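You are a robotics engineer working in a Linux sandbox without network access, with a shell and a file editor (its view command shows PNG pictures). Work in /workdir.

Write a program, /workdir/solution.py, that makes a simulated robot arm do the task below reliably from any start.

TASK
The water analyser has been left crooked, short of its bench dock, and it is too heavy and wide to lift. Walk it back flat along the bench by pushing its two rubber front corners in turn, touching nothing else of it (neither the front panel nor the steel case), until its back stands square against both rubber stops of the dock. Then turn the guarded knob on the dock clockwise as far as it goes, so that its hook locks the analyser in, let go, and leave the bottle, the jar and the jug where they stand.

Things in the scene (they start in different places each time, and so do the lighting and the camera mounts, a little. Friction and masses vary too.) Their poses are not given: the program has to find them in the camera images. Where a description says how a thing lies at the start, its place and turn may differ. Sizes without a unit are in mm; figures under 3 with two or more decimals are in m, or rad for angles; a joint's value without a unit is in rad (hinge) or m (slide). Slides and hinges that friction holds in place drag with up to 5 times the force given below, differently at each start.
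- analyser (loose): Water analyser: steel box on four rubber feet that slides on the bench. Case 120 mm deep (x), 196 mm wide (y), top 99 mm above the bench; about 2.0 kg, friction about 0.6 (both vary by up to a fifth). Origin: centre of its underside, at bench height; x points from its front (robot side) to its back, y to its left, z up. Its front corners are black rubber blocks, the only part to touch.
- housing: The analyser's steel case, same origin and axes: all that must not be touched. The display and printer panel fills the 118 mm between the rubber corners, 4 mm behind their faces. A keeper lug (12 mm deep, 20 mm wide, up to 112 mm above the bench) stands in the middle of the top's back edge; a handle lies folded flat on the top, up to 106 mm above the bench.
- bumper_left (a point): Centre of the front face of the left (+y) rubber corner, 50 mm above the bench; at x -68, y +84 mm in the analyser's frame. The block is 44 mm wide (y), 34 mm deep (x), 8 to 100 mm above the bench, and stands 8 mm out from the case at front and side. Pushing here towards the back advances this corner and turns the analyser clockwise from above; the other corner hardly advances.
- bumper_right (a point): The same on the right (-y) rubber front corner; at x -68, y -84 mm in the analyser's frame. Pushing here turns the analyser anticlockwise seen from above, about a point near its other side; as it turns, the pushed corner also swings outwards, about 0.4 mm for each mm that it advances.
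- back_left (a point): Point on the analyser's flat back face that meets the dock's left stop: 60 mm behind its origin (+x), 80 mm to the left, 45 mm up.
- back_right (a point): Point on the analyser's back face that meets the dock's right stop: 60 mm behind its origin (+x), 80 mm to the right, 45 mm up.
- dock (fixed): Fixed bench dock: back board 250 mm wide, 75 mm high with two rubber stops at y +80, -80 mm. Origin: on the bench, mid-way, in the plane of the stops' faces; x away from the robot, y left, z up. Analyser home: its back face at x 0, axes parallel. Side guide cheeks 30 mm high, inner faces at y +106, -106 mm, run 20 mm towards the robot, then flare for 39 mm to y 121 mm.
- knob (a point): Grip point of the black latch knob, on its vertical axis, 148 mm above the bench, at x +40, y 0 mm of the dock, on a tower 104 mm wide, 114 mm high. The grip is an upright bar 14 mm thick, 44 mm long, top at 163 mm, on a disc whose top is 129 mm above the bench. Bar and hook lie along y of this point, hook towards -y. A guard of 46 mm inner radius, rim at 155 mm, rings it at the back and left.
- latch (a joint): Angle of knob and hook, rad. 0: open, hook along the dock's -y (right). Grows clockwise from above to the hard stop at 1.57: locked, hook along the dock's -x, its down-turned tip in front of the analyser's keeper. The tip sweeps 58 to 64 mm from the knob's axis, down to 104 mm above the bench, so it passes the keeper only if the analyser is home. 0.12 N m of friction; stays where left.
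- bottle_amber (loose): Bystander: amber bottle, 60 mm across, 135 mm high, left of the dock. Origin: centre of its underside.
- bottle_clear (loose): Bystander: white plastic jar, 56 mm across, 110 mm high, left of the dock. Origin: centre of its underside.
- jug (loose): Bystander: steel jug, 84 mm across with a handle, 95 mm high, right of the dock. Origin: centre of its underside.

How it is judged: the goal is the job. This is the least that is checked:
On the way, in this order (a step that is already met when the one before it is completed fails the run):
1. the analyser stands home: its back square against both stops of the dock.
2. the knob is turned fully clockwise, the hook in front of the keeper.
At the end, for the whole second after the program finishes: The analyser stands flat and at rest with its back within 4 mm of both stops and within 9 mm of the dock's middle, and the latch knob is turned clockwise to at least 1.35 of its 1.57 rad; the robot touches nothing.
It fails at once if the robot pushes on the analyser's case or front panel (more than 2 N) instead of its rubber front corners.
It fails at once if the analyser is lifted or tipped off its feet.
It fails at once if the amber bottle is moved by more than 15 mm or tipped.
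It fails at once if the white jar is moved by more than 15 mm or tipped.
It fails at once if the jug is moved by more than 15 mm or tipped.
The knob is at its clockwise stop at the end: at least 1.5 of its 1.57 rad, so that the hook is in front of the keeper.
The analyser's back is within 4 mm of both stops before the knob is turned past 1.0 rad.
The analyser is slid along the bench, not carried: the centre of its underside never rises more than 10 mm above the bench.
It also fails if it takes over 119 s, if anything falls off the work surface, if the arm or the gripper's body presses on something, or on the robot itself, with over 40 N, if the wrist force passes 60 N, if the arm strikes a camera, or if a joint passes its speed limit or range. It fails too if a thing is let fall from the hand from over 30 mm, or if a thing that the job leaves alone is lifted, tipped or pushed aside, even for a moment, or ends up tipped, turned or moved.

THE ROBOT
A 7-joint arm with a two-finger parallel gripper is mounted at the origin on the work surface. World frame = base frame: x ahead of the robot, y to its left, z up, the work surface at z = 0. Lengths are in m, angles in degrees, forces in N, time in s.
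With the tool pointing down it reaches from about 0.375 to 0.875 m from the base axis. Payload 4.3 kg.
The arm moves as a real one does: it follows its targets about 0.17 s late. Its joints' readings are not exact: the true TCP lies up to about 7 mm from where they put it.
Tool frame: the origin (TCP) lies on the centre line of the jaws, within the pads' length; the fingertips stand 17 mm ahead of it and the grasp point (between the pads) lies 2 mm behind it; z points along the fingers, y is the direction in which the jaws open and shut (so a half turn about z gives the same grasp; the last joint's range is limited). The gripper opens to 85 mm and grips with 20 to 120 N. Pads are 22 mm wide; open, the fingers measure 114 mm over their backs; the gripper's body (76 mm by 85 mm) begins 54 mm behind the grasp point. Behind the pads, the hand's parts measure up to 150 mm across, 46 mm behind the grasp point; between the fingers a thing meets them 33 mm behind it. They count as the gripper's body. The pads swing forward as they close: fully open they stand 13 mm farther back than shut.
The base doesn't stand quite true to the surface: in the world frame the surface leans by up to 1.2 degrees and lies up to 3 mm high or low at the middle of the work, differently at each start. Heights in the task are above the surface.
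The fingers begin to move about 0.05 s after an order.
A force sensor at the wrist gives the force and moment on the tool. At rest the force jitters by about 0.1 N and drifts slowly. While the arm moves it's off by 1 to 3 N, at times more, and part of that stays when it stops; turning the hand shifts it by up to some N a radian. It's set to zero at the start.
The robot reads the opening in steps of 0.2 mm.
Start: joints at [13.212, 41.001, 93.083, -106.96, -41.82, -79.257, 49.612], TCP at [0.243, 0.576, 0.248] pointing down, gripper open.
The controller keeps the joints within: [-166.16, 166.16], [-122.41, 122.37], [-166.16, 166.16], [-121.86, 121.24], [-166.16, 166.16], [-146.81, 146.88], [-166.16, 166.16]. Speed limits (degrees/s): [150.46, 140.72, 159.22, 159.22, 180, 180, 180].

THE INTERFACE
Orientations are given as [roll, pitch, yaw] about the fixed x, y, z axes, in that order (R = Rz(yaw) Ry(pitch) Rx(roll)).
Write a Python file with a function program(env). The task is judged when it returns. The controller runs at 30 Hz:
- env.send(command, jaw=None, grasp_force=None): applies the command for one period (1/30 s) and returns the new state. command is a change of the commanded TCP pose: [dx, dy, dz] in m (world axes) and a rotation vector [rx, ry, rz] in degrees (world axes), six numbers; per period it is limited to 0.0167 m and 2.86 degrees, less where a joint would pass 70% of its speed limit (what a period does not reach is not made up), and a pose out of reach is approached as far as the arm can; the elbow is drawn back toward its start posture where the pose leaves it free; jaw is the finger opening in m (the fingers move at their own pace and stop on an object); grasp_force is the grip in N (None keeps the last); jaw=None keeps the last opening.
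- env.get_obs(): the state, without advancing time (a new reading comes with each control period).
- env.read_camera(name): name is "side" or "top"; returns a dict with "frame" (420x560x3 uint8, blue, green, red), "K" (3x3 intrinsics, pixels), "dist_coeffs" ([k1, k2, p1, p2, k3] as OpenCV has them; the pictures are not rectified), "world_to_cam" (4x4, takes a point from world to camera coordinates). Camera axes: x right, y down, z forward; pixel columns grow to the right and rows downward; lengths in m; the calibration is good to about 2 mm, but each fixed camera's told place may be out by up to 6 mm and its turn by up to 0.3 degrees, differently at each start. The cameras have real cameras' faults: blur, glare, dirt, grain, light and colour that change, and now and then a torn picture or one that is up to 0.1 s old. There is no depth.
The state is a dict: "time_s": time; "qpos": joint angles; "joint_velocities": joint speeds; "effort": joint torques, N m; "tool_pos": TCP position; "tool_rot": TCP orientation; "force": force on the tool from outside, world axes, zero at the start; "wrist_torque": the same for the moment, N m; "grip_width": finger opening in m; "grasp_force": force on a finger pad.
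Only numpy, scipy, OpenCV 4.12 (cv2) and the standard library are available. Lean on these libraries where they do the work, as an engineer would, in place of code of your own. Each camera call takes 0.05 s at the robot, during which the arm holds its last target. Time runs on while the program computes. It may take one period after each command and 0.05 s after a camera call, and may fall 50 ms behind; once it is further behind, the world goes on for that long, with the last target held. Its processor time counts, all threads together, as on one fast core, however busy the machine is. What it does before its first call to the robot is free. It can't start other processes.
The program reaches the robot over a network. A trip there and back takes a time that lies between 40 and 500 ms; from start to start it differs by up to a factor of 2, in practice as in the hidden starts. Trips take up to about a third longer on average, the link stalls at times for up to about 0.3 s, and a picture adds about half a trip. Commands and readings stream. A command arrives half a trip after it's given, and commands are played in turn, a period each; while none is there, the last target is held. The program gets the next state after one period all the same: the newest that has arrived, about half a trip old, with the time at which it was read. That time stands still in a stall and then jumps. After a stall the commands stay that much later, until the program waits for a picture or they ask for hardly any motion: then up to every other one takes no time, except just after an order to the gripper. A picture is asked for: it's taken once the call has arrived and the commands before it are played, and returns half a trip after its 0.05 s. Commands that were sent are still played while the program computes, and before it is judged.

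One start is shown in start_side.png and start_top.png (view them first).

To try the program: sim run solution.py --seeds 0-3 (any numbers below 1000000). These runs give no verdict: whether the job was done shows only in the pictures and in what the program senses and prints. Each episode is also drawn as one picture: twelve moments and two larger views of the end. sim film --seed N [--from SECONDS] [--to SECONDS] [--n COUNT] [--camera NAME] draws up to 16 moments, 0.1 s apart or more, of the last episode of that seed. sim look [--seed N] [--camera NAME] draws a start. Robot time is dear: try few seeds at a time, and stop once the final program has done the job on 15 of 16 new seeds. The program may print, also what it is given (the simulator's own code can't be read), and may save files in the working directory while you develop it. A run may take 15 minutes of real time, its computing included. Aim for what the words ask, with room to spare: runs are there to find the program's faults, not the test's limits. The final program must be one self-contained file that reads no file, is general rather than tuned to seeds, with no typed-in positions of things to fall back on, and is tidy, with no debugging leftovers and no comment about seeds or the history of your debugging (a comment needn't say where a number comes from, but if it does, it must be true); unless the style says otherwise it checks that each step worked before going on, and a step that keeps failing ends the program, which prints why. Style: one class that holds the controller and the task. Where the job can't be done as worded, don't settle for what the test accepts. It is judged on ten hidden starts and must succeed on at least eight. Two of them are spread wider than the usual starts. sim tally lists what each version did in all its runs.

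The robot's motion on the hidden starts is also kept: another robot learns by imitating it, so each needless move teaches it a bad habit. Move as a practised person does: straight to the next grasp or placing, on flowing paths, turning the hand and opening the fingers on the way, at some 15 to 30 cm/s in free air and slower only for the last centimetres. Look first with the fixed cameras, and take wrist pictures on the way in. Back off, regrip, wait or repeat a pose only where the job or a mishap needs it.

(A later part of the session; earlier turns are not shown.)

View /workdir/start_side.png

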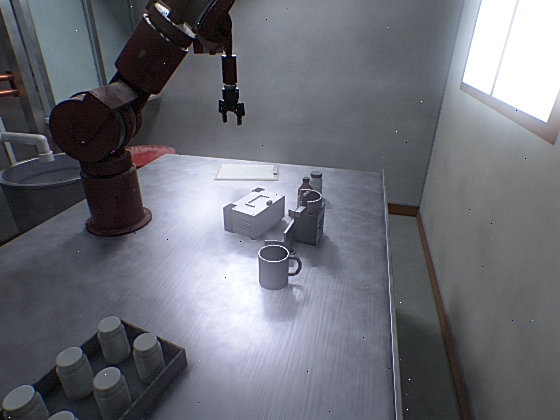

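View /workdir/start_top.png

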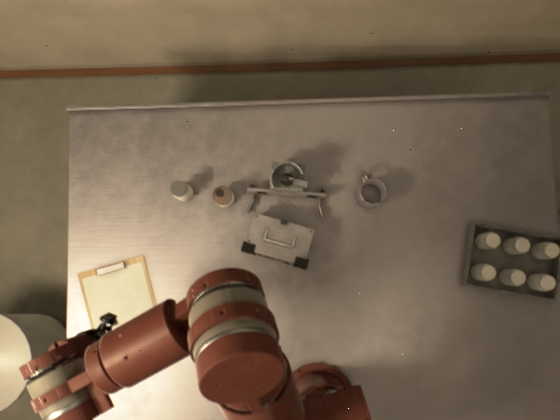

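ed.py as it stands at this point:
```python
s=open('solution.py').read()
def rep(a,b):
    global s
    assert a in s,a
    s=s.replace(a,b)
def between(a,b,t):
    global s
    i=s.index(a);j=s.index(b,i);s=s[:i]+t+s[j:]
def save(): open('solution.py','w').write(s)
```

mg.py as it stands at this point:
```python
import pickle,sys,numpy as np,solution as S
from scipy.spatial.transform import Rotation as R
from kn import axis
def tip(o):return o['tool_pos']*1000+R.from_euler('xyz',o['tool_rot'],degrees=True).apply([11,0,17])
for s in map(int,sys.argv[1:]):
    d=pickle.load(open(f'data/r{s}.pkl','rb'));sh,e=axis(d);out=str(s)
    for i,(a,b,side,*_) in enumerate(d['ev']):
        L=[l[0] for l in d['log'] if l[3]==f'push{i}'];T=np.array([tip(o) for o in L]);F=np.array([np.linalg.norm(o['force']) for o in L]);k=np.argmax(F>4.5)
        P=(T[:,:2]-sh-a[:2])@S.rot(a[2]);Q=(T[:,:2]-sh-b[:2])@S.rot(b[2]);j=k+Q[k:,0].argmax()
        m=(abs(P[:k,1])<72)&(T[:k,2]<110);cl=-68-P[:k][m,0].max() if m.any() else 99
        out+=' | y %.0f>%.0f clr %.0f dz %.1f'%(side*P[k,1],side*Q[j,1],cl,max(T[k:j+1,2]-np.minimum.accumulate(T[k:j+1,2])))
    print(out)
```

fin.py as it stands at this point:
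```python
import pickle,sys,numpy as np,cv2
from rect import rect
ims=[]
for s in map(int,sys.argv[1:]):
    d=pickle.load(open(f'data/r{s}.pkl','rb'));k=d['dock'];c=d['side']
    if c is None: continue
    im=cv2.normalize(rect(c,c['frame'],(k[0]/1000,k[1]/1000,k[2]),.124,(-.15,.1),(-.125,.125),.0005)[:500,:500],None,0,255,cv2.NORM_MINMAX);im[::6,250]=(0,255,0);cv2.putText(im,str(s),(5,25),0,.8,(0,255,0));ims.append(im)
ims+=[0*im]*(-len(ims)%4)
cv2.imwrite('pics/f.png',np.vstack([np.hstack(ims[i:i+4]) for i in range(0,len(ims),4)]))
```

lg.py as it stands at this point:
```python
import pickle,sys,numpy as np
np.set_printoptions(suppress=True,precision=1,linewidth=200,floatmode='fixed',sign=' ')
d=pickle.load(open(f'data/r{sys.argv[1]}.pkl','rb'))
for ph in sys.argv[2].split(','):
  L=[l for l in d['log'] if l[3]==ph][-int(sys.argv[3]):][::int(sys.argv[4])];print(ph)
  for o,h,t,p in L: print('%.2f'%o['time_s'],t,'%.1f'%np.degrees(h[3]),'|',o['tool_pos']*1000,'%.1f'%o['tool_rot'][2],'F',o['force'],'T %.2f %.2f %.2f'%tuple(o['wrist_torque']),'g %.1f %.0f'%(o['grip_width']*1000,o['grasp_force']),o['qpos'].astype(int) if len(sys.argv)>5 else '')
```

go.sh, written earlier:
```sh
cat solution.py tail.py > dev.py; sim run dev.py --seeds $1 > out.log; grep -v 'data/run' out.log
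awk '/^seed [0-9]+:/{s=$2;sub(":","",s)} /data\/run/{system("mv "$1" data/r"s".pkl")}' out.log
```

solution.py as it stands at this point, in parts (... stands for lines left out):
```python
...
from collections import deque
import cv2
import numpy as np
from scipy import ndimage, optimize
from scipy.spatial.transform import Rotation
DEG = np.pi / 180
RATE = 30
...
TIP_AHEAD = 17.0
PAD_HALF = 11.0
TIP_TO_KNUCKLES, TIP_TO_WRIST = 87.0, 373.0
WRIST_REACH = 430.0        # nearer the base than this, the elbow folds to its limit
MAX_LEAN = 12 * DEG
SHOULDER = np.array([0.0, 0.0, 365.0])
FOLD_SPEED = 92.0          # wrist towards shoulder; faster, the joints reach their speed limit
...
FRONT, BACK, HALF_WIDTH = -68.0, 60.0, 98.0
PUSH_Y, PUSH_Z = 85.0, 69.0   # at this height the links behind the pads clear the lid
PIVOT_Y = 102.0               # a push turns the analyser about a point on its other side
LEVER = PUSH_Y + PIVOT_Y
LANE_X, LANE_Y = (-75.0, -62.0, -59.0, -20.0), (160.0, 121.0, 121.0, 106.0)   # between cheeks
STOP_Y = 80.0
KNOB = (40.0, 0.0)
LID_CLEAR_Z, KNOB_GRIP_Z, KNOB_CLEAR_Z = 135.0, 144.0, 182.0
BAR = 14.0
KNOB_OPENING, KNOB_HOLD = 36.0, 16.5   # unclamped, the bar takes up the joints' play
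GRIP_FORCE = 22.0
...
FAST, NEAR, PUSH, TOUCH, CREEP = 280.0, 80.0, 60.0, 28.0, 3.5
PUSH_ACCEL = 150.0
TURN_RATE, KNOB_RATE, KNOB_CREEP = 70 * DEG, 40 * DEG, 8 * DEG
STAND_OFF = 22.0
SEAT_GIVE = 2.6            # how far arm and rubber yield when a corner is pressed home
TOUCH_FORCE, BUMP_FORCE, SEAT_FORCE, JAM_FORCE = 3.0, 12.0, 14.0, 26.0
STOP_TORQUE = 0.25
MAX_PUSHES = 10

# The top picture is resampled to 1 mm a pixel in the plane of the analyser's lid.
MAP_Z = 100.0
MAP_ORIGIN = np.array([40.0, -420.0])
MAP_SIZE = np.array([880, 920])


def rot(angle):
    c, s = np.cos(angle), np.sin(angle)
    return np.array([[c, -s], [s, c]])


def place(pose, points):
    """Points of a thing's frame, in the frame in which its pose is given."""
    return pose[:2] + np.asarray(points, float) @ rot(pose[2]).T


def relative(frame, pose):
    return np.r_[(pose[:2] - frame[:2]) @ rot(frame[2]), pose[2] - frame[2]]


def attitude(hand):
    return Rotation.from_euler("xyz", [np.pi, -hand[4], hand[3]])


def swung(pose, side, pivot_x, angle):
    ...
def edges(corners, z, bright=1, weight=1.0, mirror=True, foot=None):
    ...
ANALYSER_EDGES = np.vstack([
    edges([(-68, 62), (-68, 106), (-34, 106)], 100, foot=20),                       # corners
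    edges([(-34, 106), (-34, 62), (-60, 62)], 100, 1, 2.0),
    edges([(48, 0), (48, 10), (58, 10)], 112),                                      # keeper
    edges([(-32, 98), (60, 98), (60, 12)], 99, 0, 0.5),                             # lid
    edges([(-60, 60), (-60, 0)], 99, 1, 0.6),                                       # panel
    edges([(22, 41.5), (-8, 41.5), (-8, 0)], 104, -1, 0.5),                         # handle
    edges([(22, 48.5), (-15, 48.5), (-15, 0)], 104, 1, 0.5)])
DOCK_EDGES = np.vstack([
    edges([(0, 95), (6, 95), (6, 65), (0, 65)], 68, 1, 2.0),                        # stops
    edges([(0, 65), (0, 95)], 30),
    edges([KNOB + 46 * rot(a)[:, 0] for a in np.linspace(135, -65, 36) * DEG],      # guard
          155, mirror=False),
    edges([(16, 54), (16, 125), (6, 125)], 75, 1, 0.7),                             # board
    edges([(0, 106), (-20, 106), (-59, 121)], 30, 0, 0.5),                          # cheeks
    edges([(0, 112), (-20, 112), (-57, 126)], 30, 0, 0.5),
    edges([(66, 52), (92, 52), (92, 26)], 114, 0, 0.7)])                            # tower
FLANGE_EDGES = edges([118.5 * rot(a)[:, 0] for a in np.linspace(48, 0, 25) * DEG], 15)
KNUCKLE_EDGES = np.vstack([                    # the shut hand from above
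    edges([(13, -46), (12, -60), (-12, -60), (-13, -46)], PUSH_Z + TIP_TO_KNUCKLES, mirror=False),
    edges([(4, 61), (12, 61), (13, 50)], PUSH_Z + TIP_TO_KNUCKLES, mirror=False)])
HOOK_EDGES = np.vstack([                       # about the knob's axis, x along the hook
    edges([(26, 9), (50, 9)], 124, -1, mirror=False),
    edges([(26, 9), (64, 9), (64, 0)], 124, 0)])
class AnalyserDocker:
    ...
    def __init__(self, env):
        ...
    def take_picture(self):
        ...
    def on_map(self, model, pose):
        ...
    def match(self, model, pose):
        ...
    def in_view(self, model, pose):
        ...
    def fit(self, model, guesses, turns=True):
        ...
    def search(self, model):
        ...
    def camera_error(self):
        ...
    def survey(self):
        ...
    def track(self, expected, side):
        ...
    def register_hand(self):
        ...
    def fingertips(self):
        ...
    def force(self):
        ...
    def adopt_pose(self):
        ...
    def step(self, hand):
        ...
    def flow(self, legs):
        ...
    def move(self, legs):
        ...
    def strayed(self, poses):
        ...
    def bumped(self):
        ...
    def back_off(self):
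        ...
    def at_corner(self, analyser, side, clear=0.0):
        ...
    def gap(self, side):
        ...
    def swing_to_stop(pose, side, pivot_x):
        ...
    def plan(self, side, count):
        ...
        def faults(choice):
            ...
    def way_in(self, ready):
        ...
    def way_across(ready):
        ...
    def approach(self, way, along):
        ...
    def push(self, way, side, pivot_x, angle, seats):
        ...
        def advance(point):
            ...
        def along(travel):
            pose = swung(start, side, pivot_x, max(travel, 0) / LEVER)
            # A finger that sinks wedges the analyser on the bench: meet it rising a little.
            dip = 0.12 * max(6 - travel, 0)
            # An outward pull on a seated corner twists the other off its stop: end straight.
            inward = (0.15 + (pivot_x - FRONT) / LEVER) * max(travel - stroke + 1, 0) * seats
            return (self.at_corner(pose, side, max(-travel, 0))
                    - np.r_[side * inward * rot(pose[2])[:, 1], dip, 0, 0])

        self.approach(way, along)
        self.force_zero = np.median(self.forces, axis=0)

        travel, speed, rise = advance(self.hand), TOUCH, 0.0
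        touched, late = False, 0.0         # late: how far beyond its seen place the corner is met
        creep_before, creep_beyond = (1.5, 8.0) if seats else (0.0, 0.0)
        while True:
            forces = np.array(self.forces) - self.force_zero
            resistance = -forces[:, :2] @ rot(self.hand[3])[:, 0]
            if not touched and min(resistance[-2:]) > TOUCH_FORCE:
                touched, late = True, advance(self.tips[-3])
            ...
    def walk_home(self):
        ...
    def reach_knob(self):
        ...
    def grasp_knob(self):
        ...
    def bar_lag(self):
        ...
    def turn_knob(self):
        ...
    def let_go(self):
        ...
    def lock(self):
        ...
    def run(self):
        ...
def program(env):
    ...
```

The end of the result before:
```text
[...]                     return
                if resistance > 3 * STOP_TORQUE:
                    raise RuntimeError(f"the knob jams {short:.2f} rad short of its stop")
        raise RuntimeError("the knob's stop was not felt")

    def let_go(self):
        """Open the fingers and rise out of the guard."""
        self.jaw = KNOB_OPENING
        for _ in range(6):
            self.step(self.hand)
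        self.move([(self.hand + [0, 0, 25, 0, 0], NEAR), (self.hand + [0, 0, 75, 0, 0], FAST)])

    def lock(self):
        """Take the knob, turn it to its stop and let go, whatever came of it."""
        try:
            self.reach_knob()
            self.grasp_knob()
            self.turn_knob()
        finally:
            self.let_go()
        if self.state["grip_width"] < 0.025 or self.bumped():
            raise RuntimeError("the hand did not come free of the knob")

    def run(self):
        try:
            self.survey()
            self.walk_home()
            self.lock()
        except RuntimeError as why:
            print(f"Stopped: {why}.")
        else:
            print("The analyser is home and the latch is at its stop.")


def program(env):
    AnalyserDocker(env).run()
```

```bash
cd /workdir; python3 - <<'E'
from ed import *
rep("touched, late = True, advance(self.tips[-3])","touched, late = True, np.clip(0, advance(self.tips[-3]), advance(self.tips[-2]))")
rep("def relative(frame, pose):\n",'def relative(frame, pose):\n    """A pose as seen from another."""\n')
save()
E
sh go.sh 100-107 | grep -v -E "drawn|grasp None"; python3 mg.py 100 101 102 103 104 105 106 107; python3 fin.py 100 101 102 103 104 105 106 107
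```

View /workdir/pics/f.png

```text
seed 100: ran (27.67 s, 0.88 s of it while the program computed)
  peaks (forces smoothed over 0.04 s; joint_speed as a share of its limit): {'wrist_N': 29.16, 'joint_speed': 0.52}
  printed:
    t 1.0083 dock [622.2  97.   -8.1] rel [-115.4    2.2   14.5] latch 0.22 base [ 2.3 10. ]
    t7.4 side+1 px  -1 ang 22.7 seat0 firm0 rel [-79.7   6.1  -8.4] err [-4.5  1.3 -0.2] m1.51 gaps 8.6 32.0 shift [1.6 7.5] Fmax [-14.4   2.2   6.8] Fzmin -5.2 knuckle -2.5 m2.2
    t11.4 side-1 px  26 ang  9.8 seat1 firm1 rel [-61.8   2.1   2.5] err [0.7 1.4 1. ] m1.41 gaps 5.3 -1.6 shift [1.6 7.5] Fmax [-23.5   4.7  18.6] Fzmin -6.0 
    t15.3 side+1 px   0 ang  1.7 seat1 firm1 rel [-59.7   2.6   0.2] err [-0.9  0.4 -0.5] m1.49 gaps -0.0 -0.6 shift [3.4 7.2] Fmax [-23.8   8.2   6.3] Fzmin -4.5 
    t22.6 turned None yaw-dock -3.1 Tz 0.61 [ 1.9 -1.9 -9.2] axis err [ 0. -0.]
       turn Fmax 11 drag 0.19 width 16.5
    The analyser is home and the latch is at its stop.
    end t23.6 extra pics 0
    CHECK gaps -0.1 -1.3 [-59.3   2.8   0.4]
seed 101: ran (34.09 s, 0.95 s of it while the program computed)
  peaks (forces smoothed over 0.04 s; joint_speed as a share of its limit): {'wrist_N': 31.98, 'joint_speed': 0.49}
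  printed:
    t 1.1583 dock [662.3 -22.9   1.8] rel [-136.2   10.6   -4.4] latch 0.12 base [-2.2  2.3]
    t7.5 side-1 px  32 ang 13.6 seat0 firm0 rel [-116.4    4.8   10. ] err [-4.5  1.5  0.8] m1.31 gaps 71.3 43.4 shift [-2.5  2.3] Fmax [-10.7   2.3   8.9] Fzmin -3.6 
    t11.5 side+1 px  -1 ang 20.9 seat0 firm0 rel [-81.8   5.8 -11.7] err [-2.7  1.2 -0.9] m1.39 gaps 6.8 39.3 shift [-3.2 -2.4] Fmax [-12.8  -2.3  12.6] Fzmin -3.9 knuckle -4.7 m1.9
    t16.3 side-1 px  16 ang 12.1 seat1 firm1 rel [-62.6   1.4   1. ] err [-1.9  1.   0.6] m1.43 gaps 4.0 1.2 shift [-3.2 -2.4] Fmax [-23.6  -1.9  15.6] Fzmin -5.1 
    t20.8 side+1 px   0 ang  1.2 seat1 firm1 rel [-60.6   0.5   0.2] err [-0.2 -0.8  0.5] m1.37 gaps 0.9 0.3 shift [-1.3 -2.3] Fmax [-24.5  10.3  18.1] Fzmin -2.6 
    t28.4 turned None yaw-dock -3.0 Tz 0.53 [ 0.  -1.5 -7.5] axis err [-4.2  0.9]
       turn Fmax 9 drag 0.15 width 16.5
    The analyser is home and the latch is at its stop.
    end t29.4 extra pics 0
    CHECK gaps 1.0 0.0 [-60.5   0.8   0.3]
seed 102: ran (32.2 s, 0.92 s of it while the program computed)
  peaks (forces smoothed over 0.04 s; joint_speed as a share of its limit): {'wrist_N': 43.06, 'joint_speed': 0.52}
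  printed:
    t 1.075 dock [657.1  31.5  -3.8] rel [-124.7   -1.5    3. ] latch 0.20 base [-6.6 -3.9]
    t7.0 side-1 px   3 ang 10.1 seat0 firm0 rel [-108.3   -1.4   12.4] err [-1.9 -1.5 -0.7] m1.33 gaps 66.9 32.6 shift [-7.3 -3.9] Fmax [-11.9  -0.2   6.8] Fzmin -4.5 
    t10.8 side+1 px   9 ang 19.6 seat0 firm0 rel [-76.4   4.7  -8.7] err [-2.8  1.2 -1.5] m1.47 gaps 5.0 29.2 shift [-6.8 -7. ] Fmax [-18.2  -4.   18.5] Fzmin -4.4 knuckle -3.1 m2.1
    t15.4 side-1 px  19 ang  9.1 seat1 firm1 rel [-60.4   1.    1.1] err [0.2 0.5 0.7] m1.38 gaps 1.9 -1.1 shift [-6.9 -7. ] Fmax [-33.1   7.1  27. ] Fzmin -4.9 
    t19.3 side+1 px   0 ang  0.6 seat1 firm1 rel [-60.4   1.3   0.4] err [-1.1  0.2 -0. ] m1.43 gaps 0.9 -0.2 shift [-5.3 -7.1] Fmax [-27.7   1.   -0.5] Fzmin -7.4 
    t26.7 turned None yaw-dock -3.6 Tz 0.81 [  1.9  -1.6 -10.2] axis err [-0.2 -1.6]
       turn Fmax 12 drag 0.42 width 16.5
    The analyser is home and the latch is at its stop.
    end t27.8 extra pics 0
    CHECK gaps 1.1 -0.6 [-60.3   1.5   0.6]
seed 103: ran (31.74 s, 0.88 s of it while the program computed)
  peaks (forces smoothed over 0.04 s; joint_speed as a share of its limit): {'wrist_N': 33.75, 'joint_speed': 0.52}
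  printed:
    t 1.325 dock [ 624.5 -110.5    6.1] rel [-119.1  -10.2    6. ] latch 0.04 base [-2.2 -9.9]
    t8.3 side+1 px  40 ang 19.7 seat0 firm0 rel [-91.6   0.8 -15.5] err [-7.8 -2.2 -1.9] m1.49 gaps 12.4 55.2 shift [ -3.2 -15.9] Fmax [-12.3  -6.7  11.1] Fzmin -4.2 knuckle -6.0 m2.2
    t13.1 side-1 px -15 ang 16.6 seat1 firm1 rel [-60.1  -3.5   0.7] err [ 1.6 -4.8 -0.4] m1.42 gaps 1.1 -0.8 shift [ -3.2 -15.9] Fmax [-33.7  -6.6   4.2] Fzmin -5.8 
    t17.6 side+1 px  15 ang  0.4 seat1 firm1 rel [-60.2  -3.7   0.3] err [-0.7 -0.2  0. ] m1.54 gaps 0.6 -0.3 shift [ -1.9 -15.8] Fmax [-34.6  -0.6   0.6] Fzmin -6.6 
    t25.6 turned None yaw-dock -3.6 Tz 0.78 [  2.2  -1.5 -12.2] axis err [-0.8  0.2]
       turn Fmax 13 drag 0.39 width 16.5
    The analyser is home and the latch is at its stop.
    end t26.7 extra pics 0
    CHECK gaps 0.4 -0.3 [-60.   -4.    0.2]
seed 104: ran (33.57 s, 0.85 s of it while the program computed)
  peaks (forces smoothed over 0.04 s; joint_speed as a share of its limit): {'wrist_N': 38.82, 'joint_speed': 0.5}
  printed:
    t 1.2 dock [631.5  -8.9  -6.1] rel [-132.5    7.6   -2.8] latch 0.12 base [ 5.9 -0.9]
    t7.0 side+1 px -14 ang 11.4 seat0 firm0 rel [-115.     3.8  -12.6] err [-2.5  1.5  1.5] m1.55 gaps 38.9 73.9 shift [ 5.1 -4.7] Fmax [-13.4   2.2  10.5] Fzmin -5.0 knuckle -3.8 m2.1
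    t11.1 side-1 px  17 ang 21.7 seat0 firm0 rel [-77.8  -4.1   9.7] err [-1.  -0.2  0.6] m1.53 gaps 32.1 5.1 shift [ 5.1 -4.7] Fmax [-24.2   8.2  25.5] Fzmin -5.2 
    t16.1 side+1 px  12 ang  9.9 seat1 firm1 rel [-60.3  -2.   -0.5] err [ 0.1 -1.5 -0.3] m1.54 gaps -0.4 1.0 shift [ 6.1 -4.9] Fmax [-26.   14.6   3.5] Fzmin -3.8 
    t20.1 side-1 px   0 ang  0.3 seat1 firm1 rel [-59.7  -2.1   0.3] err [ 0.  -0.1  0.4] m1.52 gaps 0.1 -0.7 shift [ 5.7 -4.8] Fmax [-40.2  -4.5   1.1] Fzmin -7.0 
    t27.9 turned None yaw-dock -4.7 Tz 0.89 [  2.9  -2.2 -10. ] axis err [ 1.7 -0.1]
       turn Fmax 14 drag 0.49 width 16.5
    The analyser is home and the latch is at its stop.
    end t28.9 extra pics 0
    CHECK gaps -0.4 -0.5 [-59.6  -2.4   0.1]
seed 105: ran (32.78 s, 0.94 s of it while the program computed)
  peaks (forces smoothed over 0.04 s; joint_speed as a share of its limit): {'wrist_N': 48.46, 'joint_speed': 0.51}
  printed:
    t 1.1667 dock [643.7  73.9  -0.4] rel [-132.6   -7.7    1.8] latch 0.16 base [ -8.6 -12.4]
    t7.4 side-1 px -14 ang 12.4 seat0 firm0 rel [-110.1   -2.7   13.3] err [ 0.9 -1.4 -0.9] m1.38 gaps 70.0 33.3 shift [ -9.7 -12.4] Fmax [-33.3  -5.7  38.8] Fzmin -5.5 
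    t11.5 side+1 px  11 ang 20.5 seat0 firm0 rel [-75.8   2.6  -7.7] err [-1.8 -0.8 -0.4] m1.48 gaps 5.7 27.1 shift [ -9.8 -12.7] Fmax [-18.8  -1.   14.6] Fzmin -5.2 knuckle -0.3 m2.0
    t15.4 side-1 px   6 ang  8.3 seat1 firm1 rel [-60.2   1.6   0.7] err [0.9 0.9 0. ] m1.40 gaps 1.2 -0.7 shift [ -9.8 -12.7] Fmax [-24.3  -0.8  12.9] Fzmin -5.7 
    t19.9 side+1 px   0 ang  0.4 seat1 firm1 rel [-59.6   1.6   0.4] err [-0.1 -0.   0.1] m1.37 gaps 0.2 -0.9 shift [ -8.2 -12.7] Fmax [-33.2  10.9  34.1] Fzmin -2.0 
    t27.4 turned None yaw-dock -2.5 Tz 0.66 [ 3.1 -1.7 -8.5] axis err [-0.4 -0. ]
       turn Fmax 14 drag 0.26 width 16.5
    The analyser is home and the latch is at its stop.
    end t28.4 extra pics 0
    CHECK gaps 0.9 -1.0 [-59.9   1.8   0.7]
seed 106: ran (32.26 s, 0.76 s of it while the program computed)
  peaks (forces smoothed over 0.04 s; joint_speed as a share of its limit): {'wrist_N': 36.25, 'joint_speed': 0.52}
  printed:
    t 1.0917 dock [ 571.2 -194.8   -1. ] rel [-115.4   -9.   -10.3] latch 0.00 base [-0.4  2.7]
    t8.6 side-1 px -13 ang 20.7 seat0 firm0 rel [-75.4  -9.5   8.8] err [ 2.4 -5.6 -1.6] m1.35 gaps 28.4 3.8 shift [-1.1  2.7] Fmax [-7.2 -0.7  8. ] Fzmin -4.7 
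    t13.8 side+1 px  40 ang  8.9 seat1 firm1 rel [-63.2  -3.4  -1.5] err [-3.1 -1.3 -1.4] m1.09 gaps 1.1 5.3 shift [-1.4  2.7] Fmax [-31.3  11.6  15. ] Fzmin -3.8 knuckle 0.0 m0.0
    t17.7 side-1 px   0 ang  1.6 seat1 firm1 rel [-60.4  -3.5   0.6] err [-0.2 -0.   0.4] m1.31 gaps 1.2 -0.4 shift [-1.4  2.7] Fmax [-21.7  -7.4  -5.3] Fzmin -7.3 
    t26.2 turned None yaw-dock -5.1 Tz 1.16 [  2.5  -2.8 -12.6] axis err [ 2.3 -2.3]
       turn Fmax 36 drag 0.62 width 16.5
    The analyser is home and the latch is at its stop.
    end t27.3 extra pics 0
    CHECK gaps 0.7 -0.4 [-60.2  -3.9   0.4]
seed 107: ran (32.33 s, 0.88 s of it while the program computed)
  peaks (forces smoothed over 0.04 s; joint_speed as a share of its limit): {'wrist_N': 45.87, 'joint_speed': 0.5}
  printed:
    t 1.25 dock [650.8 -48.8   3.9] rel [-129.7  -10.5   16.9] latch 0.04 base [-3.7  9.3]
    t8.8 side+1 px  24 ang 28.4 seat0 firm0 rel [-90.    3.4 -13.3] err [-9.5 -2.1 -1.9] m1.20 gaps 13.2 50.1 shift [-4.9  4.3] Fmax [-15.4  -3.4  14.3] Fzmin -5.8 knuckle -5.0 m2.0
    t13.4 side-1 px   2 ang 15.2 seat1 firm1 rel [-63.8  -1.8   2.1] err [-0.7 -2.   0.2] m1.32 gaps 6.8 0.9 shift [-4.7  4.3] Fmax [-25.5  -2.5  23.4] Fzmin -6.1 
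    t18.7 side+1 px  10 ang  2.1 seat1 firm1 rel [-59.3  -2.3   0.2] err [ 0.7 -1.   0.2] m1.26 gaps -0.4 -0.9 shift [-3.9  4.3] Fmax [-41.4  13.2  19.6] Fzmin -7.9 
    t26.6 turned None yaw-dock -3.2 Tz 0.60 [-0.1 -2.3 -8. ] axis err [-0.1  3. ]
       turn Fmax 17 drag 0.19 width 16.5
    The analyser is home and the latch is at its stop.
    end t27.6 extra pics 0
    CHECK gaps -0.0 -1.0 [-59.5  -2.3   0.3]
8 run
100 | y 89>89 clr 99 dz 1.0 | y 85>83 clr 17 dz 2.5 | y 86>86 clr 24 dz 0.5
101 | y 81>83 clr 18 dz 0.7 | y 88>89 clr 17 dz 2.0 | y 84>86 clr 18 dz 2.8 | y 82>85 clr 14 dz 0.4
102 | y 80>80 clr 18 dz 0.5 | y 89>88 clr 18 dz 1.5 | y 84>82 clr 17 dz 2.5 | y 87>87 clr 20 dz 0.9
103 | y 92>92 clr 99 dz 0.5 | y 84>83 clr 17 dz 3.9 | y 85>85 clr 16 dz 0.8
104 | y 90>90 clr 99 dz 0.7 | y 84>84 clr 15 dz 0.5 | y 84>83 clr 21 dz 1.1 | y 84>83 clr 17 dz 0.4
105 | y 84>83 clr 19 dz 2.3 | y 85>84 clr 19 dz 0.7 | y 83>81 clr 20 dz 2.1 | y 84>84 clr 22 dz 0.1
106 | y 81>80 clr 19 dz 2.8 | y 87>88 clr 18 dz 0.7 | y 81>82 clr 14 dz 2.3
107 | y 88>87 clr 99 dz 0.5 | y 88>85 clr 15 dz 3.9 | y 83>84 clr 19 dz 1.6
```

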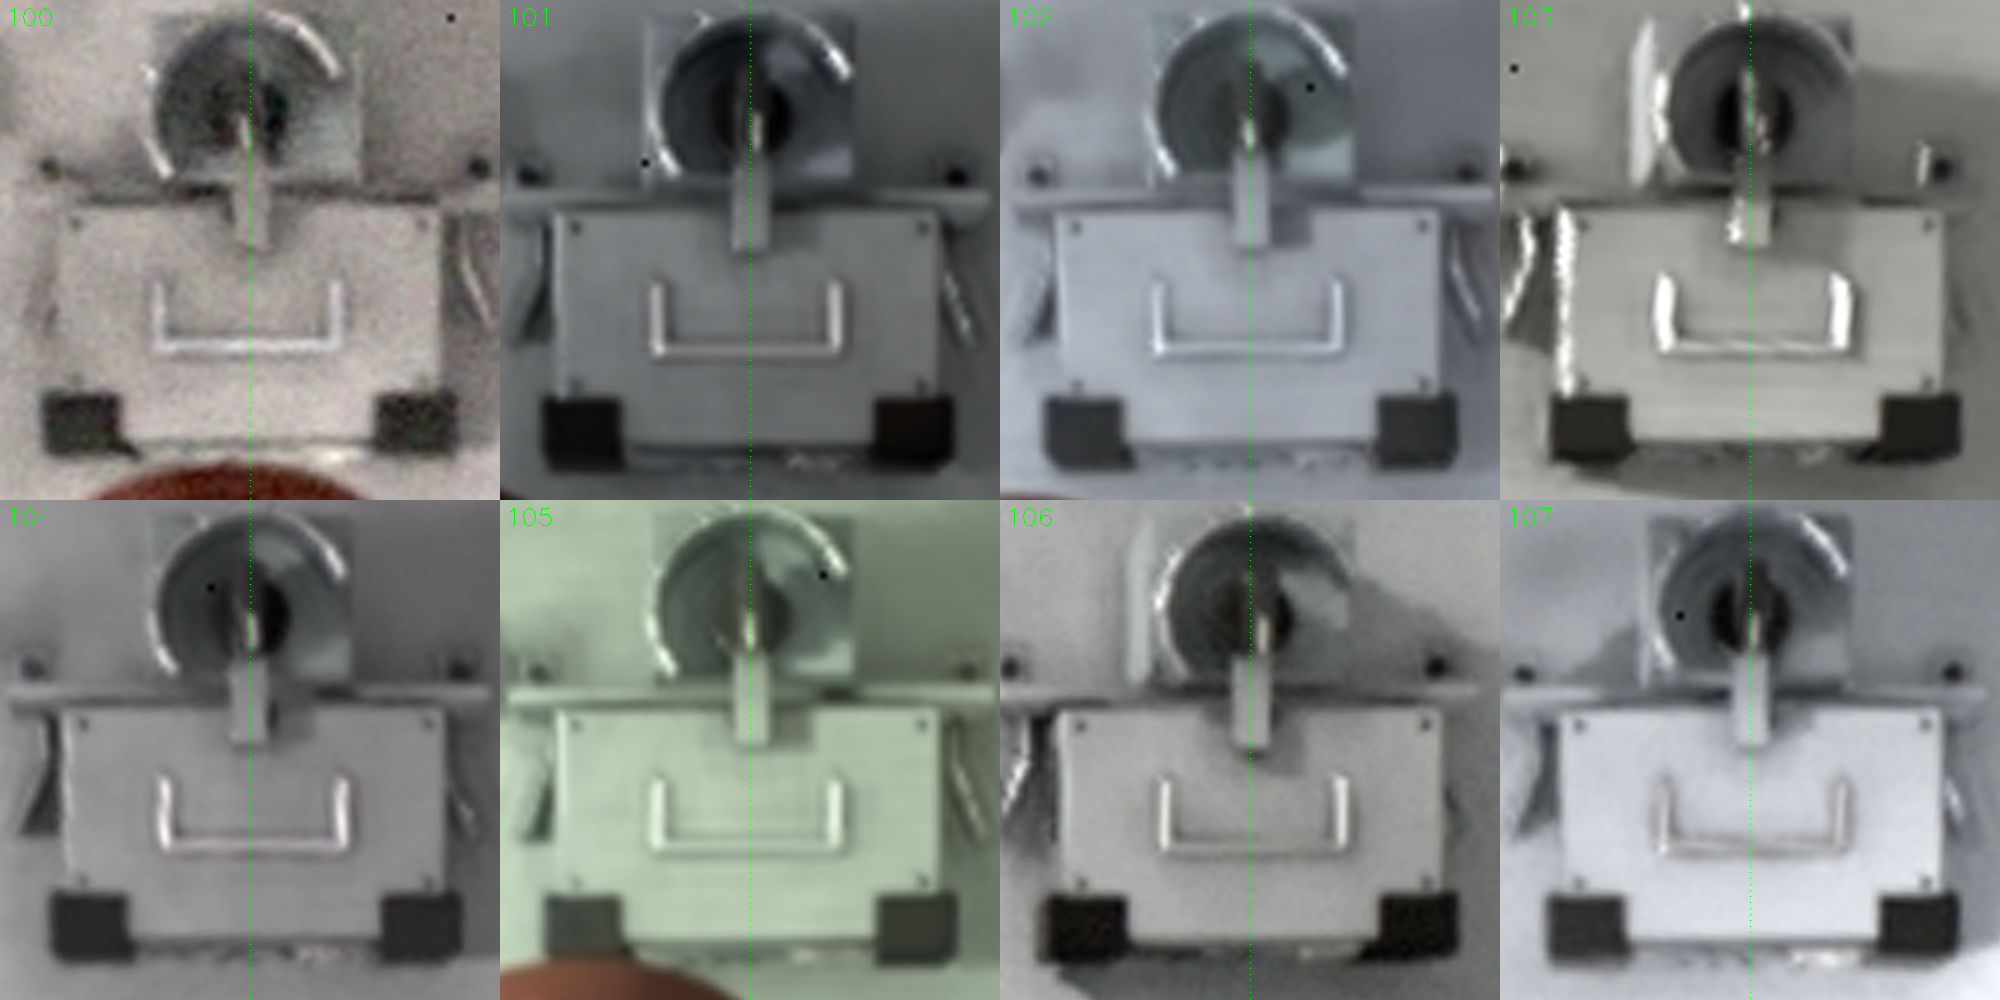

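```bash
cd /workdir; sed -i 's/np.array(\[40.0, -420.0\])/np.array([40.0, -520.0])/; s/np.array(\[880, 920\])/np.array([880, 1080])/' solution.py; python3 lg.py 103 push1 100 3 | cut -c1-105
```

```text
push1
9.23 [ 418.7 -190.4   81.9] -9.3 | [442.3 -66.9  83.5] -7.7 F [ 0.3 -0.3 -0.7] T 0.02 0.09 -0.01 g 0.0 0 
9.32 [ 421.0 -201.7   82.2] -9.4 | [438.4 -91.0  82.8] -8.3 F [-0.1  0.0 -0.4] T 0.03 0.06 -0.02 g 0.0 0 
9.43 [ 425.6 -204.0   82.6] -9.5 | [ 430.4 -120.4   81.9] -8.7 F [-0.5 -0.5 -0.6] T -0.00 0.06 -0.02 g 0.
9.53 [ 429.0 -204.6   82.9] -9.5 | [ 421.7 -146.9   81.0] -9.2 F [-0.9 -1.9 -1.6] T 0.02 0.11 -0.02 g 0.0
9.65 [ 431.6 -205.0   83.1] -9.5 | [ 417.7 -176.8   81.9] -9.7 F [-0.5 -1.1 -0.8] T -0.05 0.09 -0.02 g 0.
9.74 [ 434.3 -205.5   83.4] -9.5 | [ 417.8 -194.6   82.4] -10.1 F [-0.7 -1.0 -0.1] T -0.09 0.09 -0.02 g 0
9.83 [ 436.8 -206.3   83.6] -9.1 | [ 419.0 -202.6   82.4] -10.2 F [-1.1 -1.4  0.5] T -0.07 0.09 -0.04 g 0
9.93 [ 439.5 -207.8   83.8] -8.2 | [ 422.2 -203.2   81.8] -9.7 F [-0.5 -0.2 -0.1] T 0.01 0.11 -0.02 g 0.0
10.05 [ 443.3 -209.9   83.9] -6.9 | [ 427.9 -202.4   81.5] -9.2 F [-0.2 -0.5 -0.3] T 0.00 0.09 -0.02 g 0.
10.14 [ 448.5 -212.5   83.7] -5.1 | [ 431.3 -202.3   81.8] -9.1 F [-0.3 -0.1  0.0] T 0.02 0.11 -0.02 g 0.
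10.18 [ 454.0 -215.1   83.4] -3.3 | [ 432.8 -202.7   82.2] -9.2 F [-0.5 -0.2  0.0] T 0.01 0.11 -0.02 g 0.
10.32 [ 459.8 -217.5   83.3] -1.4 | [ 436.8 -205.2   83.5] -8.6 F [-4.3 -0.7 -4.0] T -0.00 1.04 -0.06 g 0
10.45 [ 465.8 -219.7   83.3] 0.4 | [ 442.1 -208.5   84.4] -7.3 F [-5.7 -2.1 -4.7] T -0.21 1.27 -0.10 g 0.
10.53 [ 471.9 -221.8   83.3] 2.2 | [ 446.0 -210.6   84.8] -6.4 F [-5.9 -1.7 -4.6] T -0.25 1.34 -0.13 g 0.
10.64 [ 477.8 -223.6   83.2] 4.0 | [ 452.9 -214.1   85.2] -4.6 F [-5.7 -2.2 -4.1] T -0.33 1.34 -0.14 g 0.
10.75 [ 482.5 -224.9   83.2] 5.4 | [ 458.5 -216.3   84.9] -2.9 F [-5.9 -4.1 -4.0] T -0.69 1.35 -0.23 g 0.
10.83 [ 485.6 -225.6   83.1] 6.3 | [ 460.8 -217.2   84.1] -1.8 F [-6.0 -1.3 -5.3] T -0.18 1.39 -0.07 g 0.
10.94 [ 486.9 -225.9   83.1] 6.7 | [ 467.3 -220.6   85.3] 0.2 F [-8.6 -0.5 -3.4] T 0.02 1.84 -0.03 g -0.0
11.03 [ 487.2 -226.0   83.1] 6.8 | [ 472.9 -222.5   86.1] 1.8 F [-7.5 -1.9 -3.3] T -0.21 1.67 -0.07 g -0.
11.12 [ 487.6 -226.0   83.0] 6.9 | [ 479.4 -224.7   86.4] 3.4 F [-4.9 -3.2 -4.1] T -0.51 1.28 -0.15 g 0.0
11.25 [ 487.9 -225.9   83.0] 7.0 | [ 485.8 -226.5   86.1] 5.1 F [-5.3 -3.8 -4.0] T -0.62 1.31 -0.16 g 0.0
11.35 [ 488.3 -225.9   83.0] 7.1 | [ 488.3 -227.1   85.9] 5.9 F [-5.5 -3.5 -5.0] T -0.70 1.30 -0.19 g 0.0
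11.43 [ 488.6 -225.8   82.9] 7.3 | [ 489.1 -227.3   85.7] 6.3 F [-5.7 -3.7 -4.1] T -0.74 1.34 -0.20 g 0.0
11.54 [ 489.0 -225.7   82.9] 7.4 | [ 489.8 -227.5   85.3] 6.6 F [-5.8 -4.3 -4.0] T -0.74 1.36 -0.19 g 0.0
11.64 [ 489.3 -225.6   82.9] 7.5 | [ 490.4 -227.6   85.0] 6.8 F [-6.0 -5.3 -4.4] T -0.97 1.42 -0.25 g 0.0
11.72 [ 489.7 -225.6   82.8] 7.6 | [ 490.7 -227.7   84.8] 6.9 F [-12.9  -6.0  -2.4] T -1.08 2.58 -0.26 g 
11.84 [ 490.0 -225.5   82.8] 7.7 | [ 491.1 -228.0   84.4] 7.0 F [-25.2  -2.6  -0.1] T -0.43 4.70 -0.01 g 
11.94 [ 490.3 -225.4   82.8] 7.8 | [ 491.3 -228.1   84.3] 7.1 F [-30.8  -2.3   1.5] T -0.33 5.70 0.05 g -
12.03 [ 487.2 -225.9   82.8] 7.8 | [ 491.2 -228.1   84.2] 7.2 F [-29.6  -3.8   2.1] T -0.60 5.43 -0.04 g 
12.12 [ 485.0 -226.2   82.8] 7.8 | [ 491.3 -228.0   84.2] 7.2 F [-30.3  -5.4   2.5] T -0.90 5.55 -0.10 g 
12.24 [ 479.3 -226.9   82.8] 7.8 | [ 491.3 -228.0   84.2] 7.3 F [-32.7  -6.2   3.3] T -1.06 5.94 -0.14 g 
12.33 [ 472.6 -227.9   82.8] 7.8 | [ 491.3 -228.0   84.2] 7.4 F [-33.2  -6.9   4.5] T -1.18 5.99 -0.16 g 
12.42 [ 469.2 -228.3   82.8] 7.8 | [ 490.9 -227.9   84.2] 7.5 F [-15.7  -9.3  -0.5] T -1.69 3.00 -0.39 g 
12.55 [ 468.5 -228.4   82.8] 7.8 | [ 490.5 -227.8   84.7] 7.5 F [-5.7 -3.7 -5.8] T -0.68 1.49 -0.16 g 0.0
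```

```bash
cd /workdir; grep -n "^MAP_" solution.py; sim film --seed 103 --from 11.1 --to 12.9 --n 4 --camera side | tee f.log; cp $(grep -o '/workdir/pics/[^ ]*png' f.log | tail -1) pics/m.png
```

View /workdir/pics/m.png

```text
51:MAP_Z = 100.0
52:MAP_ORIGIN = np.array([40.0, -520.0])
53:MAP_SIZE = np.array([880, 1080])
picture: /workdir/pics/part_0_103.png
```

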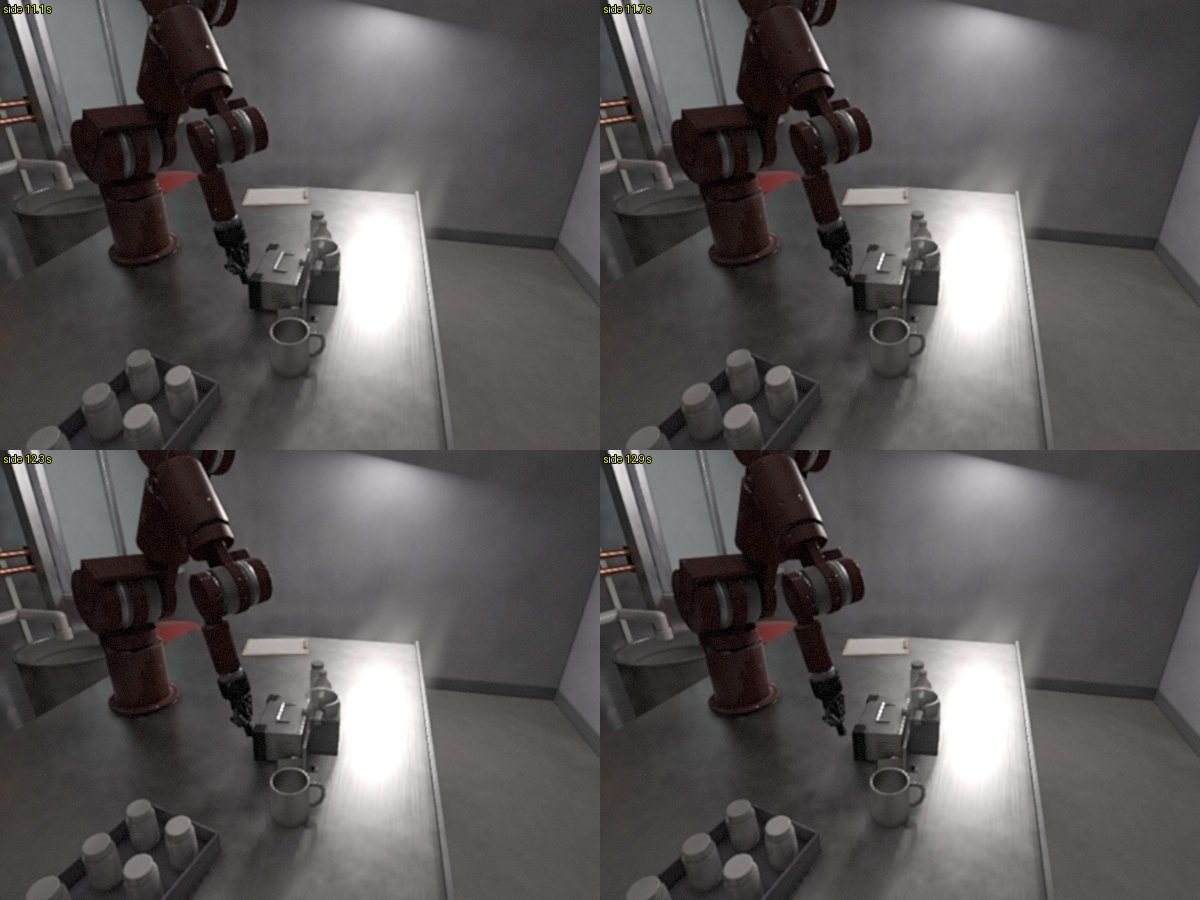

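```bash
cd /workdir; sim run solution.py --seeds 500-515 > final.log; grep -v -E "drawn|printed" final.log | sed 's/peaks (.*): //' | paste - - - ; sim tally | tail -12
python3 - <<'E'
import re,cv2,numpy as np
ims=[]
for s,f in re.findall(r'seed (\d+) drawn, picture: (\S+)',open('final.log').read()):
    im=cv2.resize(cv2.imread(f)[850:990,820:980],None,fx=3,fy=3,interpolation=cv2.INTER_CUBIC);cv2.putText(im,s,(5,25),0,.8,(0,255,0));ims.append(im)
print(len(ims));ims+=[0*im]*(-len(ims)%4)
cv2.imwrite('pics/f.png',np.vstack([np.hstack(ims[i:i+4]) for i in range(0,len(ims),4)]))
E
```

View /workdir/pics/f.png

```text
seed 500: ran (29.87 s, 0.86 s of it while the program computed)	  {'wrist_N': 33.72, 'joint_speed': 0.52}	    The analyser is home and the latch is at its stop.
seed 501: ran (28.29 s, 0.86 s of it while the program computed)	  {'wrist_N': 40.37, 'joint_speed': 0.52}	    The analyser is home and the latch is at its stop.
seed 502: ran (29.77 s, 0.83 s of it while the program computed)	  {'wrist_N': 30.39, 'joint_speed': 0.52}	    The analyser is home and the latch is at its stop.
seed 503: ran (27.37 s, 0.82 s of it while the program computed)	  {'wrist_N': 35.63, 'joint_speed': 0.48}	    The analyser is home and the latch is at its stop.
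seed 504: ran (36.38 s, 0.82 s of it while the program computed)	  {'wrist_N': 38.69, 'joint_speed': 0.54}	    The analyser is home and the latch is at its stop.
seed 505: ran (27.87 s, 0.83 s of it while the program computed)	  {'wrist_N': 37.57, 'joint_speed': 0.51}	    The analyser is home and the latch is at its stop.
seed 506: ran (26.73 s, 0.85 s of it while the program computed)	  {'wrist_N': 38.95, 'joint_speed': 0.5}	    The analyser is home and the latch is at its stop.
seed 507: ran (32.86 s, 0.96 s of it while the program computed)	  {'wrist_N': 45.0, 'joint_speed': 0.41}	    The analyser is home and the latch is at its stop.
seed 508: stopped at 25.73 s: the force at the wrist passed 60 N (25.73 s, 0.96 s of it while the program computed)	  {'wrist_N': 60.14, 'joint_speed': 0.5}	seed 509: ran (26.27 s, 0.82 s of it while the program computed)
  {'wrist_N': 31.22, 'joint_speed': 0.51}	    The analyser is home and the latch is at its stop.	seed 510: ran (37.74 s, 0.89 s of it while the program computed)
  {'wrist_N': 33.89, 'joint_speed': 0.52}	    The analyser is home and the latch is at its stop.	seed 511: ran (34.48 s, 0.88 s of it while the program computed)
  {'wrist_N': 43.18, 'joint_speed': 0.43}	    The analyser is home and the latch is at its stop.	seed 512: ran (29.34 s, 0.9 s of it while the program computed)
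  {'wrist_N': 34.99, 'joint_speed': 0.52}	    The analyser is home and the latch is at its stop.	seed 513: ran (29.12 s, 0.87 s of it while the program computed)
  {'wrist_N': 48.88, 'joint_speed': 0.51}	    The analyser is home and the latch is at its stop.	seed 514: ran (29.02 s, 0.84 s of it while the program computed)
  {'wrist_N': 43.24, 'joint_speed': 0.5}	    The analyser is home and the latch is at its stop.	seed 515: ran (26.29 s, 0.86 s of it while the program computed)
  {'wrist_N': 37.55, 'joint_speed': 0.47}	    The analyser is home and the latch is at its stop.	16 run
version 1, grab.py: 2 runs, on seeds 0-1; peak wrist force 0 N, highest fall 0 mm, largest shift of a thing to be left alone 0 mm
version 2, grab.py: 12 runs, on seeds 2-13; peak wrist force 0 N, highest fall 0 mm, largest shift of a thing to be left alone 0 mm
version 3, probe.py: 1 runs, on seeds 1; peak wrist force 1 N, highest fall 0 mm, largest shift of a thing to be left alone 0 mm
version 4, dev.py: 2 runs, on seeds 0-1; peak wrist force 62 N, highest fall 0 mm, largest shift of a thing to be left alone 0 mm
version 5, dev.py: 2 runs, on seeds 0-1; peak wrist force 60 N, highest fall 0 mm, largest shift of a thing to be left alone 0 mm
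version 6, dev.py: 4 runs, on seeds 0-3; peak wrist force 56 N, highest fall 0 mm, largest shift of a thing to be left alone 0 mm
version 7, dev.py: 6 runs, on seeds 0-5; peak wrist force 58 N, highest fall 0 mm, largest shift of a thing to be left alone 0 mm
version 8, dev.py: 8 runs, on seeds 3-10; peak wrist force 40 N, highest fall 0 mm, largest shift of a thing to be left alone 0 mm
version 9, dev.py: 8 runs, on seeds 7,9,11-16; peak wrist force 48 N, highest fall 0 mm, largest shift of a thing to be left alone 0 mm
version 10, dev.py: 8 runs, on seeds 100-107; peak wrist force 48 N, highest fall 0 mm, largest shift of a thing to be left alone 0 mm
version 11, solution.py as it stands: 16 runs, on seeds 500-515; peak wrist force 60 N, highest fall 0 mm, largest shift of a thing to be left alone 0 mm
16
```

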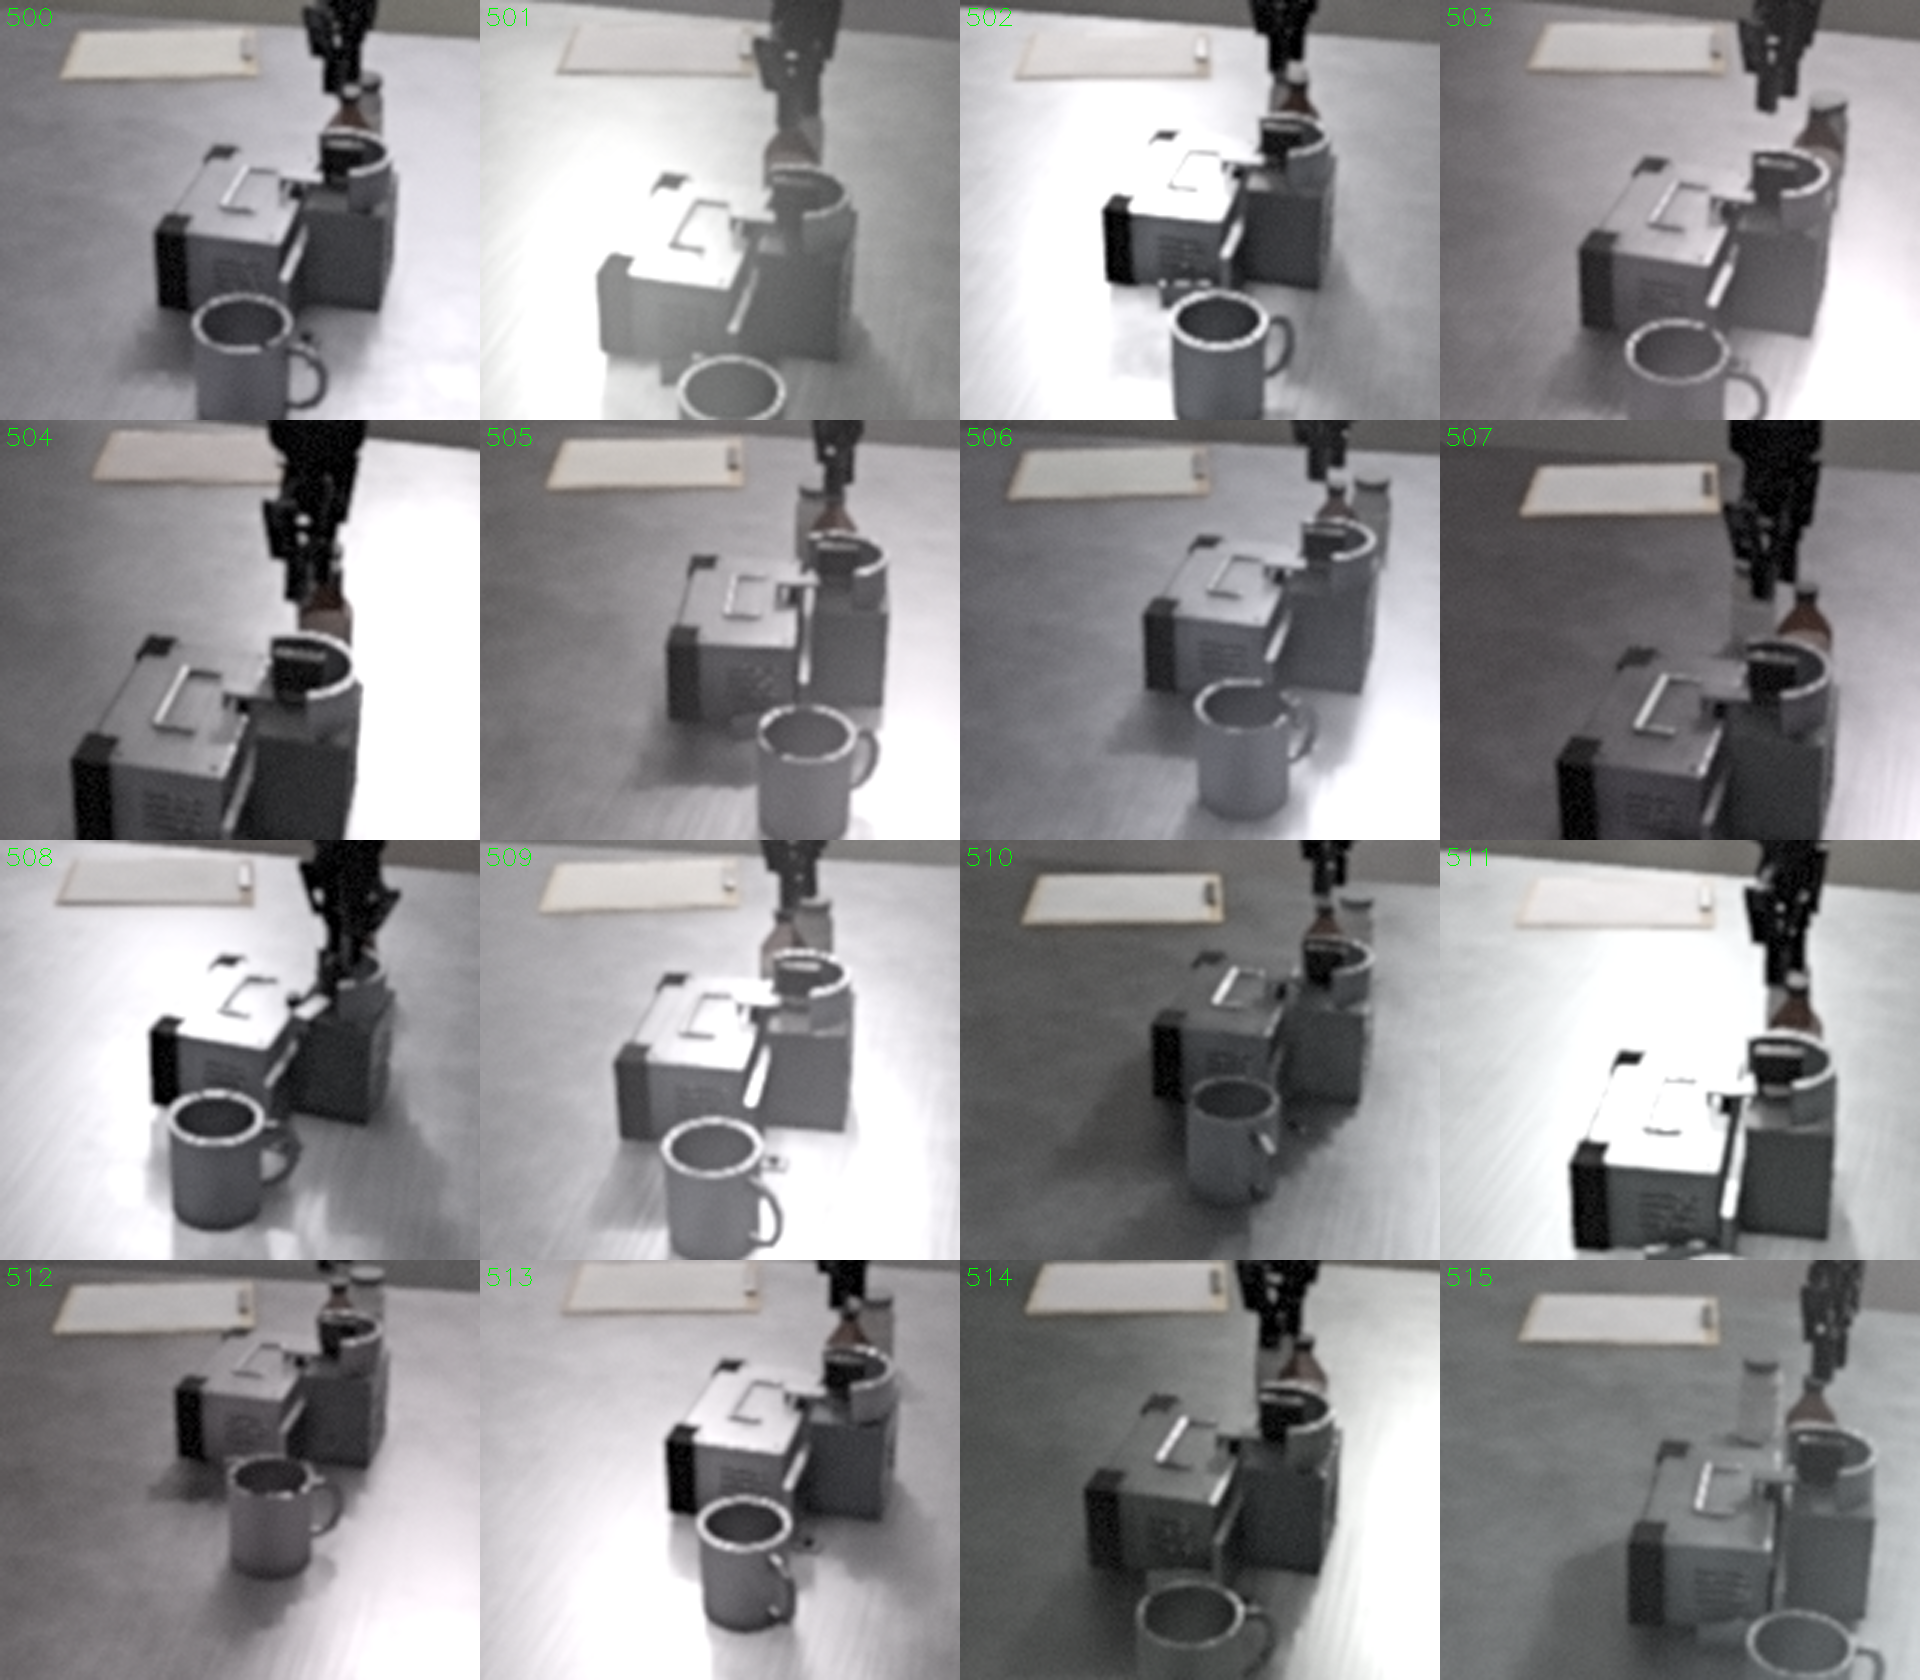

